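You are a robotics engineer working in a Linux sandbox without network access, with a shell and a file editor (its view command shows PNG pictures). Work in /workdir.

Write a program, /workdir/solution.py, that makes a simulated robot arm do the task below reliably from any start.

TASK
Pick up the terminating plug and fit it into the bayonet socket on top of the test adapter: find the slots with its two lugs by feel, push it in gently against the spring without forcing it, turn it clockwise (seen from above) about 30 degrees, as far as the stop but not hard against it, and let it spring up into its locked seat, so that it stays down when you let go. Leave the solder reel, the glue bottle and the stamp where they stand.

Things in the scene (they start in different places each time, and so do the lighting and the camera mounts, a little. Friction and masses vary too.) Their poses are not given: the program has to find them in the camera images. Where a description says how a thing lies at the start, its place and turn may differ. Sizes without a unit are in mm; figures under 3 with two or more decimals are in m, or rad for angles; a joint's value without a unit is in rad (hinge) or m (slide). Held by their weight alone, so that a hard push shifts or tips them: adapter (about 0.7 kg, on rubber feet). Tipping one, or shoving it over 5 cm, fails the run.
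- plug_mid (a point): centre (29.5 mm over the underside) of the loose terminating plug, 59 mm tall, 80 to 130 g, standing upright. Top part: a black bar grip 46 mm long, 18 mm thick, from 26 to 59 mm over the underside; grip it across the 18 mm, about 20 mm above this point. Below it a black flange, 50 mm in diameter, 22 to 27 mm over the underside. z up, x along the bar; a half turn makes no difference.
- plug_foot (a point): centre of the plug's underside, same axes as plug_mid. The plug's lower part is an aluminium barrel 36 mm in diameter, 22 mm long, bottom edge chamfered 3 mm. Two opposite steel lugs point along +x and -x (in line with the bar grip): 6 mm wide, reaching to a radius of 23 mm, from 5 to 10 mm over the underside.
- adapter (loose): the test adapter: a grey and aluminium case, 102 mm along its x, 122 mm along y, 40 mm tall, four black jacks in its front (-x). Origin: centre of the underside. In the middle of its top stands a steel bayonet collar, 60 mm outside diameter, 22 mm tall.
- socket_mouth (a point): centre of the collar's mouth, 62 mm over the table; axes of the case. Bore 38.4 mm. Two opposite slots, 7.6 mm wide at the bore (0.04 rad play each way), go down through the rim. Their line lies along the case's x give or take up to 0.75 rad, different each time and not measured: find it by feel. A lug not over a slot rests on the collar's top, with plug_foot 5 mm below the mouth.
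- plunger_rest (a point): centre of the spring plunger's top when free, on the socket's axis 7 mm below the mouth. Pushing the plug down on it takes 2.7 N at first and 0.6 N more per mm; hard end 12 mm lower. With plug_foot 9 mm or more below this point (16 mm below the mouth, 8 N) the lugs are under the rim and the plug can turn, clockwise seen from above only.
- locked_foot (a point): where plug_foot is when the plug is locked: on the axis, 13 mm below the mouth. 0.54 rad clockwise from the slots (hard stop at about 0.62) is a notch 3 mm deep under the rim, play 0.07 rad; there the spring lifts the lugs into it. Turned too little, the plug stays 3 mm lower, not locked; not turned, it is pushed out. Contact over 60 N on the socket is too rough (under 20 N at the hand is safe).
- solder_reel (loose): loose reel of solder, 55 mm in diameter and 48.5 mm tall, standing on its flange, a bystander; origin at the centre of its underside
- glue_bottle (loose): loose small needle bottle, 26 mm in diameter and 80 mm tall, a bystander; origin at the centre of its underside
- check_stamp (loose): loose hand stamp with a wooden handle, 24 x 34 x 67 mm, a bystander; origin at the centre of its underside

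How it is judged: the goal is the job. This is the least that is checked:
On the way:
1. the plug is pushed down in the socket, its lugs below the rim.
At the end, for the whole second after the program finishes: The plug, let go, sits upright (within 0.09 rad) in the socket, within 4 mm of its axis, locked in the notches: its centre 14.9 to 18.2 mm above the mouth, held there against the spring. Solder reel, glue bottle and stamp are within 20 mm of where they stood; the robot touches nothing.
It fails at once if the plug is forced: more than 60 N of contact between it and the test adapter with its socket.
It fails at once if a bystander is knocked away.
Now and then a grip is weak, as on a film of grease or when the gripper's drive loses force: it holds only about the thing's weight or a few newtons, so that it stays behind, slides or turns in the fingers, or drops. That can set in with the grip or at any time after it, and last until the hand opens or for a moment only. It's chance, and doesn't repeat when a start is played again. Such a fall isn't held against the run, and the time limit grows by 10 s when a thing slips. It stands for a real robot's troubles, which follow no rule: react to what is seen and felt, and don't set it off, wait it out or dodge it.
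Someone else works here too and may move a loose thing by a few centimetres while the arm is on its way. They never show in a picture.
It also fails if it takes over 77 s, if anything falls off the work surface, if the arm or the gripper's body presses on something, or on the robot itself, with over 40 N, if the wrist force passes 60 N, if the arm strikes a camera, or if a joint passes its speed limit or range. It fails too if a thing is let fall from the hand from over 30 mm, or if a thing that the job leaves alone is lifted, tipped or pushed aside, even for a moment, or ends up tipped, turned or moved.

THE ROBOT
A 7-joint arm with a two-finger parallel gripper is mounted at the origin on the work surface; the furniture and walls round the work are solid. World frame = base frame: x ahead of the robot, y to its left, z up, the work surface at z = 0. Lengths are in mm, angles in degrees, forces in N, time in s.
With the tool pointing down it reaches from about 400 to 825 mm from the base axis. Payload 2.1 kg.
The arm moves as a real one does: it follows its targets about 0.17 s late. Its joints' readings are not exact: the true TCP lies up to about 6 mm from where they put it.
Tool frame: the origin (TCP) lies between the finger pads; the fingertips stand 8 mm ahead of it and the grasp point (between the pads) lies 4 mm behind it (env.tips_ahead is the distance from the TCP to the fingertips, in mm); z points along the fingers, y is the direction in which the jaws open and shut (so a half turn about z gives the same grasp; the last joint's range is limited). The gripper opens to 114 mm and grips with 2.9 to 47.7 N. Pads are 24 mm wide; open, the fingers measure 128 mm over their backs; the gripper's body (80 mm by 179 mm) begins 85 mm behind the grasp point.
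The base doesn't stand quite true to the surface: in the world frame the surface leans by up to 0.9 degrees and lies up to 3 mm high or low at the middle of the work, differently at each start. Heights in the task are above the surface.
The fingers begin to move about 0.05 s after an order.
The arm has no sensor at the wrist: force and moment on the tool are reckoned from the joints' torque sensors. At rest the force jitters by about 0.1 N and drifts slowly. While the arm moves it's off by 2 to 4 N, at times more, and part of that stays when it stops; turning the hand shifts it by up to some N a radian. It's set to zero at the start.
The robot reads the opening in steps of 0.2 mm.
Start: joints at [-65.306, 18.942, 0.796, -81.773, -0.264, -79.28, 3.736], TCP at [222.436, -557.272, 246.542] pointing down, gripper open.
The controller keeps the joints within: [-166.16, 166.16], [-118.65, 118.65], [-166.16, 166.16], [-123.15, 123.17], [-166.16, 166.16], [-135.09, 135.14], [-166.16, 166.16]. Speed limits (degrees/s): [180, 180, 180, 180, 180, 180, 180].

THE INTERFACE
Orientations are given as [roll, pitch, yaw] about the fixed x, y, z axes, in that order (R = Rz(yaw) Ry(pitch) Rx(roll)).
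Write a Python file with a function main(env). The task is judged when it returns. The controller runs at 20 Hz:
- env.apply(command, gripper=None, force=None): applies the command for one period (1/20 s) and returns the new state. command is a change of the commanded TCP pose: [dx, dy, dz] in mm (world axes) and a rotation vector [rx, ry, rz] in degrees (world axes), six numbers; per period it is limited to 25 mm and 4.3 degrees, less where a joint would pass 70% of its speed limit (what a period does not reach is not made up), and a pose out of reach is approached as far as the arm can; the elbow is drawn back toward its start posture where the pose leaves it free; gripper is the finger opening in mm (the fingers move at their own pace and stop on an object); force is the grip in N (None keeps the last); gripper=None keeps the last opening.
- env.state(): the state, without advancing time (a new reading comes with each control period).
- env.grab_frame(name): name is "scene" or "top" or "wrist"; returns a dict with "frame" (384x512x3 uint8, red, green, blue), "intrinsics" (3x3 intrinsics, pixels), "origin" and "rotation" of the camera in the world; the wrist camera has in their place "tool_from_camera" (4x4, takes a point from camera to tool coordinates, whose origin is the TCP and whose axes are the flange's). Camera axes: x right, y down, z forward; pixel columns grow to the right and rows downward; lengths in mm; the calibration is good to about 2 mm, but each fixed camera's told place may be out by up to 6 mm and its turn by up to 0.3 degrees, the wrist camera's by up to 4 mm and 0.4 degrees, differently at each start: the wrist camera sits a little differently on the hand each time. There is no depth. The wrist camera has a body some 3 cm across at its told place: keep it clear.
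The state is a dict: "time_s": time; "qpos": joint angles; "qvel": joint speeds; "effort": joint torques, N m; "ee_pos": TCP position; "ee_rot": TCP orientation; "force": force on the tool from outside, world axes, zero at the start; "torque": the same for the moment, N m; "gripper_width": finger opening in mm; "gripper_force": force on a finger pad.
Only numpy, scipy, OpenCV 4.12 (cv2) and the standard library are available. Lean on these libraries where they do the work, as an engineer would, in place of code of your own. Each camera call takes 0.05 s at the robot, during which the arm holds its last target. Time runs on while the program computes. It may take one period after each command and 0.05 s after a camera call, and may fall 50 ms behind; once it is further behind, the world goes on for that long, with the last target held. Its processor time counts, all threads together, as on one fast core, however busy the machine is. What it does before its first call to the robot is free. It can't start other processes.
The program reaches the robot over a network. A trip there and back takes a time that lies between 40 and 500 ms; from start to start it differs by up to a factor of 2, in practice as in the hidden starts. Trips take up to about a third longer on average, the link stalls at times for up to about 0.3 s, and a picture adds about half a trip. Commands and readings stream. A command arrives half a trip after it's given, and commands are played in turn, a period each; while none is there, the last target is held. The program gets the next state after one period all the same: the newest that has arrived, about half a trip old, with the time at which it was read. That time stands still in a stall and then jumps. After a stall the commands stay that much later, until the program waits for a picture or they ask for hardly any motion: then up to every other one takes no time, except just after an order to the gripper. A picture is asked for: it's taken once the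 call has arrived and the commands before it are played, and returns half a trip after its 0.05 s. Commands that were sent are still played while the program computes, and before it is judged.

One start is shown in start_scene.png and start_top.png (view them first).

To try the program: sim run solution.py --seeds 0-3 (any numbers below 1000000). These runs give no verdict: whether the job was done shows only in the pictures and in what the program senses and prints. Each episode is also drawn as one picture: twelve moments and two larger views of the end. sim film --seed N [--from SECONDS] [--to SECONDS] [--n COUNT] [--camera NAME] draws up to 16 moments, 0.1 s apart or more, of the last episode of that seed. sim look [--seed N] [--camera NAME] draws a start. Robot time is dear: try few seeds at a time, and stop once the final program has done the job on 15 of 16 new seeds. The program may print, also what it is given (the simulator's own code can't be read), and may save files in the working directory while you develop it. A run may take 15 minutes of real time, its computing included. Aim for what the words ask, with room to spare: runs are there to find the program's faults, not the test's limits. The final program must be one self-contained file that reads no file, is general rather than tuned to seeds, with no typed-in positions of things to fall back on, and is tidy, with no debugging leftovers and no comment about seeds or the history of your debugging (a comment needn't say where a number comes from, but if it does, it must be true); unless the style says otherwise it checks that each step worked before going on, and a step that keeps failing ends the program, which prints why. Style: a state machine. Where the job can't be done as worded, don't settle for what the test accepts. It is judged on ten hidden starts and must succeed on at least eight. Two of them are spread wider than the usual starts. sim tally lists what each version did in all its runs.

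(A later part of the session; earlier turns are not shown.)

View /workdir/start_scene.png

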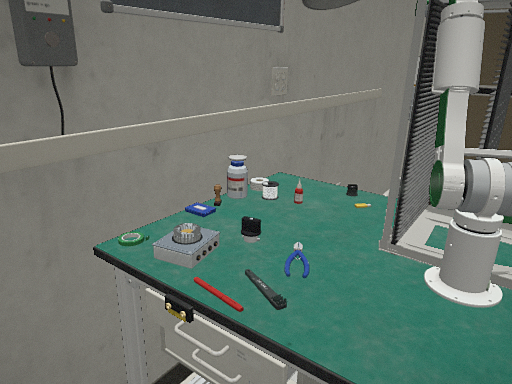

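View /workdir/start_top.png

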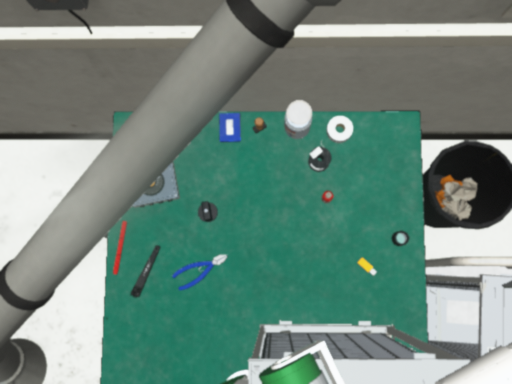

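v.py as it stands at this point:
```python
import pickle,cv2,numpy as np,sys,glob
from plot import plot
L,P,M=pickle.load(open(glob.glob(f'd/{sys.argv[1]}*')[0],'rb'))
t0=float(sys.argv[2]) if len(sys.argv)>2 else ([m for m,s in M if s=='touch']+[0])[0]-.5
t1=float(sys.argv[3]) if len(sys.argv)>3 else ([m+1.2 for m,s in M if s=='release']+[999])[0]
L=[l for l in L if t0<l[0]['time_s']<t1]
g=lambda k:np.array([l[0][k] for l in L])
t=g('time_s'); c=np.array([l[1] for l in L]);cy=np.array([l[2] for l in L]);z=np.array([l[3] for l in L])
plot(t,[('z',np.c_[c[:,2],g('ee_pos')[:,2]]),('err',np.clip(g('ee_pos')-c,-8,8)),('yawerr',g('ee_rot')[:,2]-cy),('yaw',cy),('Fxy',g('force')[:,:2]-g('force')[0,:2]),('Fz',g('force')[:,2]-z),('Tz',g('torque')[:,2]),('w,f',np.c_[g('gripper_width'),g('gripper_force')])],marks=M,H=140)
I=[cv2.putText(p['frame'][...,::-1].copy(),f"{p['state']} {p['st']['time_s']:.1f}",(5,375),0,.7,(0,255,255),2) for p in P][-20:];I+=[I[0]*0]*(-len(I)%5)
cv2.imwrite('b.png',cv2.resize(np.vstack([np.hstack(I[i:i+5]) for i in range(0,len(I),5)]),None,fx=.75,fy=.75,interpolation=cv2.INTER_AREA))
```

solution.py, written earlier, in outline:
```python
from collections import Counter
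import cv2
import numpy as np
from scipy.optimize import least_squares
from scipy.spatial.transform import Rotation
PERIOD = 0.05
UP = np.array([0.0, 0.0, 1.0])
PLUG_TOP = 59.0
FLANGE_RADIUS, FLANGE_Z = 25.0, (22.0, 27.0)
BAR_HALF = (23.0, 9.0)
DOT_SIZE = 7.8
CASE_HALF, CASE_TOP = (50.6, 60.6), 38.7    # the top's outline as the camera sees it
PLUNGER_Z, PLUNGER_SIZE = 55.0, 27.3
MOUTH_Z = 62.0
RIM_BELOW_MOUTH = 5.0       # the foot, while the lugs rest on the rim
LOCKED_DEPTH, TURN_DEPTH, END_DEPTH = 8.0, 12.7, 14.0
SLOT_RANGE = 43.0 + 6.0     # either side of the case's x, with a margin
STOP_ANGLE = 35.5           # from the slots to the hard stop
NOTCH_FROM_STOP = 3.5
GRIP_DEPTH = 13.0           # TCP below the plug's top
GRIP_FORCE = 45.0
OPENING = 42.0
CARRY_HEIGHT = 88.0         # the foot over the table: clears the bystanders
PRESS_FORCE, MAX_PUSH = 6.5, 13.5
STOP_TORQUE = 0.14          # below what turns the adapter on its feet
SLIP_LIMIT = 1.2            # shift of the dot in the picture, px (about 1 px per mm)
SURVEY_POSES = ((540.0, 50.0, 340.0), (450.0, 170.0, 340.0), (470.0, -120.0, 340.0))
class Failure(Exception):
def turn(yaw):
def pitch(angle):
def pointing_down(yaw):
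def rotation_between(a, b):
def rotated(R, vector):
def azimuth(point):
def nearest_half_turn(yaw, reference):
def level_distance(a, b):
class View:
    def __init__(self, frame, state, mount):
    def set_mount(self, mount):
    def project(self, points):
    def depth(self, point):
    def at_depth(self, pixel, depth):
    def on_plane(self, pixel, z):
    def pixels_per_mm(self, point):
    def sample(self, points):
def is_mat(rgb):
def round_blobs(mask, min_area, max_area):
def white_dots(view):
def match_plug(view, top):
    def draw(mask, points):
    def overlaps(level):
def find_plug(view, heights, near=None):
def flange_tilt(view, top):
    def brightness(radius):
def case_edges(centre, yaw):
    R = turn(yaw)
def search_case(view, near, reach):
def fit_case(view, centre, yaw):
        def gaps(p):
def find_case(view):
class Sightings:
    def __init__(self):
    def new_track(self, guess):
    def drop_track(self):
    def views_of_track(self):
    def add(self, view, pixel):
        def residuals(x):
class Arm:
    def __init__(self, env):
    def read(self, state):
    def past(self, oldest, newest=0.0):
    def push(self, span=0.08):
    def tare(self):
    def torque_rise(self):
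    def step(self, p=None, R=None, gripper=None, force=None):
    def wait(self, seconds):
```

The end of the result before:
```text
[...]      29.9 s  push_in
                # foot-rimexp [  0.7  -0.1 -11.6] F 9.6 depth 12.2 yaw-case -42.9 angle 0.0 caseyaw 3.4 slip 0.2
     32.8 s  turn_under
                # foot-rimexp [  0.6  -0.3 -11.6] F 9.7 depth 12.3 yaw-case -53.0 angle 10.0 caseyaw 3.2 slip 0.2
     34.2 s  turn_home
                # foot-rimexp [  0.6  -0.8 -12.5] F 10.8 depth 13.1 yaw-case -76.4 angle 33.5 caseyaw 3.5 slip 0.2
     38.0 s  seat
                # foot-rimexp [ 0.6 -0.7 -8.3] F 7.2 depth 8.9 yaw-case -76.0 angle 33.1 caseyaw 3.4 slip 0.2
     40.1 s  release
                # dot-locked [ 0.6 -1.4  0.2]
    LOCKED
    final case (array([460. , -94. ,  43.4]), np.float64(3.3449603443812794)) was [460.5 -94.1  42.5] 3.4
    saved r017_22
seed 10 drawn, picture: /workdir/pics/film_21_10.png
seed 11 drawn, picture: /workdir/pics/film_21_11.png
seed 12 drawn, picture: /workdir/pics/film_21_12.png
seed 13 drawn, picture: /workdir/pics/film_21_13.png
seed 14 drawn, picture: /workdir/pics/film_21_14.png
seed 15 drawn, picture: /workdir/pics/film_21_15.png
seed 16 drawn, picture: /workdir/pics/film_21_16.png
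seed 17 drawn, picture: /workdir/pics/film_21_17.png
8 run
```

```bash
cd /workdir; grep '^seed.*ran\|#.*\(plug\|dot \[\)' o.txt; python3 v.py r013 19 27; python3 -c "
import pickle,glob
from solution import *
np.set_printoptions(precision=2,suppress=True,linewidth=200)
L,P,M=pickle.load(open(glob.glob('d/r013*')[0],'rb'))
m=P[5]['mount']
for p in P[:12]:
    v=View(p,p['st'],m);print(p['state'],p['st']['ee_pos'],p['st']['ee_rot'],p['st']['qvel'],[(d[0],d[1],v.on_plane(d[0],62)) for d in white_dots(v)][:1],fit_case(v,np.array([511,-87,39.]),11.3))
print(P[0]['tool_from_camera'],P[0]['intrinsics'])
cv2.imwrite('b.png',np.hstack([cv2.resize(P[i]['frame'][120:320,200:400,::-1],(600,600),interpolation=cv2.INTER_CUBIC) for i in (5,8,9)]))
"
```

View /workdir/b.png

View /workdir/a.png

```text
seed 10: ran (42.62 s, 0.2 s of it while the program computed)
                # plug [623.2 136.4  59. ] -40.6 case [509.6 -79.5  38.7] 12.0
                # plug [626.1 132.3  62.8] -42.6 mount [ 1.4  2.9 -0.1  0.1 -0.1]
                # dot [  0.6   0.7 -13.3] bias -3.1 D 7.62
seed 11: ran (40.15 s, 0.07 s of it while the program computed)
                # plug [517.4 199.7  59. ] 75.9 case [490.3  14.6  38.7] -15.0
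                # plug [520.2 203.7  55.3] 79.1 mount [ 2.5 -2.   0.1  0.2 -0.3]
                # dot [  0.3  -0.6 -13.4] bias -1.5 D 7.84
seed 12: ran (37.95 s, 0.13 s of it while the program computed)
                # plug [471.2 -45.3  59. ] -36.6 case [591.1 173.8  38.7] -15.0
                # plug [474.5 -45.6  63.5] -36.8 mount [ 0.3  0.3 -0.  -0.  -0.2]
                # dot [  0.6   0.4 -12.9] bias -0.5 D 7.87
seed 13: ran (37.42 s, 0.13 s of it while the program computed)
                # plug [451.3  23.7  59. ] 25.5 case [549.  231.   38.7] -18.0
                # plug [435.4  -0.3  63.2] 24.4 mount [-0.3 -2.2  0.2  0.1 -0.2]
                # dot [  0.   -0.2 -13. ] bias -1.4 D 7.84
seed 14: ran (41.89 s)
                # plug [488.5  -7.9  59. ] -73.0 case [512.2 231.9  38.7] 6.0
                # plug [491.9  -7.9  60.1] -74.2 mount [ 2.1 -0.6  0.1  0.1 -0.2]
                # dot [ -0.3   0.6 -13. ] bias -0.4 D 7.73
seed 15: ran (37.63 s, 0.08 s of it while the program computed)
                # plug [454.8 237.5  59. ] -49.3 case [470.   60.3  38.7] -6.0
                # plug [458.3 230.4  61.7] -49.0 mount [ 1.4  3.  -0.1  0.1 -0.2]
                # dot [  0.4   0.3 -13.1] bias -0.9 D 7.88
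seed 16: ran (40.38 s, 0.14 s of it while the program computed)
                # plug [426.2 -78.1  59. ] 86.4 case [485.1 110.7  38.7] 12.0
                # plug [453.5 -80.6  65.4] 84.3 mount [ 2.9  0.2  0.   0.1 -0.3]
                # dot [ -0.1   0.1 -13.1] bias -0.7 D 7.83
seed 17: ran (43.57 s, 0.1 s of it while the program computed)
                # plug [558.7  57.3  59. ] 44.6 case [460.5 -91.   38.7] 0.0
                # plug [558.7  57.8  65.7] 41.7 mount [-2.   0.2  0.1  0.1 -0.5]
                # dot [  0.6   0.1 -13.1] bias -0.8 D 7.83
survey [538.33  48.4  342.13] [179.73  -0.26  -0.  ] [ 3.16  0.45 -3.9   0.75  0.16  0.03 -0.37] [(array([202.18,  91.86]), np.float64(5.780114244068385), array([625.06, 131.96,  62.  ]))] None
measure_plug [576.07 162.53 153.98] [-179.99   -0.     39.38] [ 2.37  0.53 -2.98  0.51  0.95 -0.11 -0.86] [(array([341.98, 168.74]), np.float64(9.359303745457526), array([626.08, 132.02,  62.  ]))] None
measure_plug [602.38  85.32 155.16] [-179.98   -0.03    0.19] [ 0.21  0.19  0.15  0.14  2.19 -0.13 -0.98] [(array([215.93, 162.95]), np.float64(9.399190227522721), array([625.95, 132.43,  62.  ]))] None
measure_plug [625.64 132.11 109.43] [179.98  -0.01 -42.37] [-1.34 -0.74  1.41 -0.68 -0.71  0.02  0.67] [(array([276.41, 208.37]), np.float64(11.149956370563757), array([625.87, 132.46,  62.  ]))] None
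grasp [625.64 132.01  77.58] [179.89   0.06 -42.62] [-0.74 -0.66  0.94 -0.01 -0.63 -0.08  0.42] [(array([279.14, 224.46]), np.float64(12.894175461997484), array([626.25, 132.52,  62.  ]))] None
grasp [626.35 132.24  49.53] [-180.     -0.01  -42.61] [-0.06  0.03  0.34  0.17 -0.32  0.11  0.21] [(array([286.14, 243.56]), np.float64(14.813896447440937), array([626.01, 131.5 ,  62.  ]))] None
lift [624.94 131.82  58.98] [179.91   0.06 -42.63] [-0.02 -0.23  0.08  0.61 -0.21  0.75  0.27] [(array([286.14, 243.55]), np.float64(14.818475169122179), array([620.87, 133.21,  62.  ]))] None
align [508.48 -79.9  133.81] [-179.99   -0.     60.99] [ 1.2   0.51 -1.34  0.23  0.3  -0.06 -0.24] [(array([285.87, 243.57]), np.float64(14.92545219436861), array([ 498.53, -116.88,   62.  ]))] (array([511.13, -86.51,  39.23]), np.float64(11.192616012619999))
align [510.05 -86.97 113.47] [-179.99   -0.01   60.18] [ 1.    0.23 -0.94 -0.17  0.43 -0.03 -0.26] [(array([285.86, 243.57]), np.float64(14.906459315201943), array([ 502.26, -114.94,   62.  ]))] (array([511.16, -87.03,  38.65]), np.float64(11.309037335777857))
touch [511.12 -86.63 106.11] [179.91  -0.1   60.34] [ 0.35 -0.14 -0.41  0.05  0.36  0.16 -0.12] [(array([285.88, 243.6 ]), np.float64(14.919194629178758), array([ 504.48, -111.41,   62.  ]))] (array([511.29, -87.06,  38.65]), np.float64(11.287643491117956))
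align [509.69 -87.46 117.58] [-179.94    0.03   60.32] [ 0.14 -0.12 -0.29  0.22  0.03  0.28 -0.15] [(array([285.86, 243.57]), np.float64(14.898670258484417), array([ 501.37, -117.25,   62.  ]))] (array([510.31, -87.58,  38.98]), np.float64(11.329629480434189))
align [509.34 -88.01 113.24] [180.    -0.01  60.32] [ 0.15  0.25 -0.44 -0.13  0.01  0.    0.12] [(array([285.85, 243.57]), np.float64(14.903035732078813), array([ 501.65, -115.9 ,   62.  ]))] (array([510.03, -87.65,  38.67]), np.float64(11.296580194230089))
[[   0.     -0.97   -0.24   69.17]
 [   1.      0.     -0.    -18.44]
 [   0.     -0.24    0.97 -170.85]
 [   0.      0.      0.      1.  ]] [[329.74   0.   255.42]
 [  0.   329.74 183.34]
 [  0.     0.     1.  ]]
```

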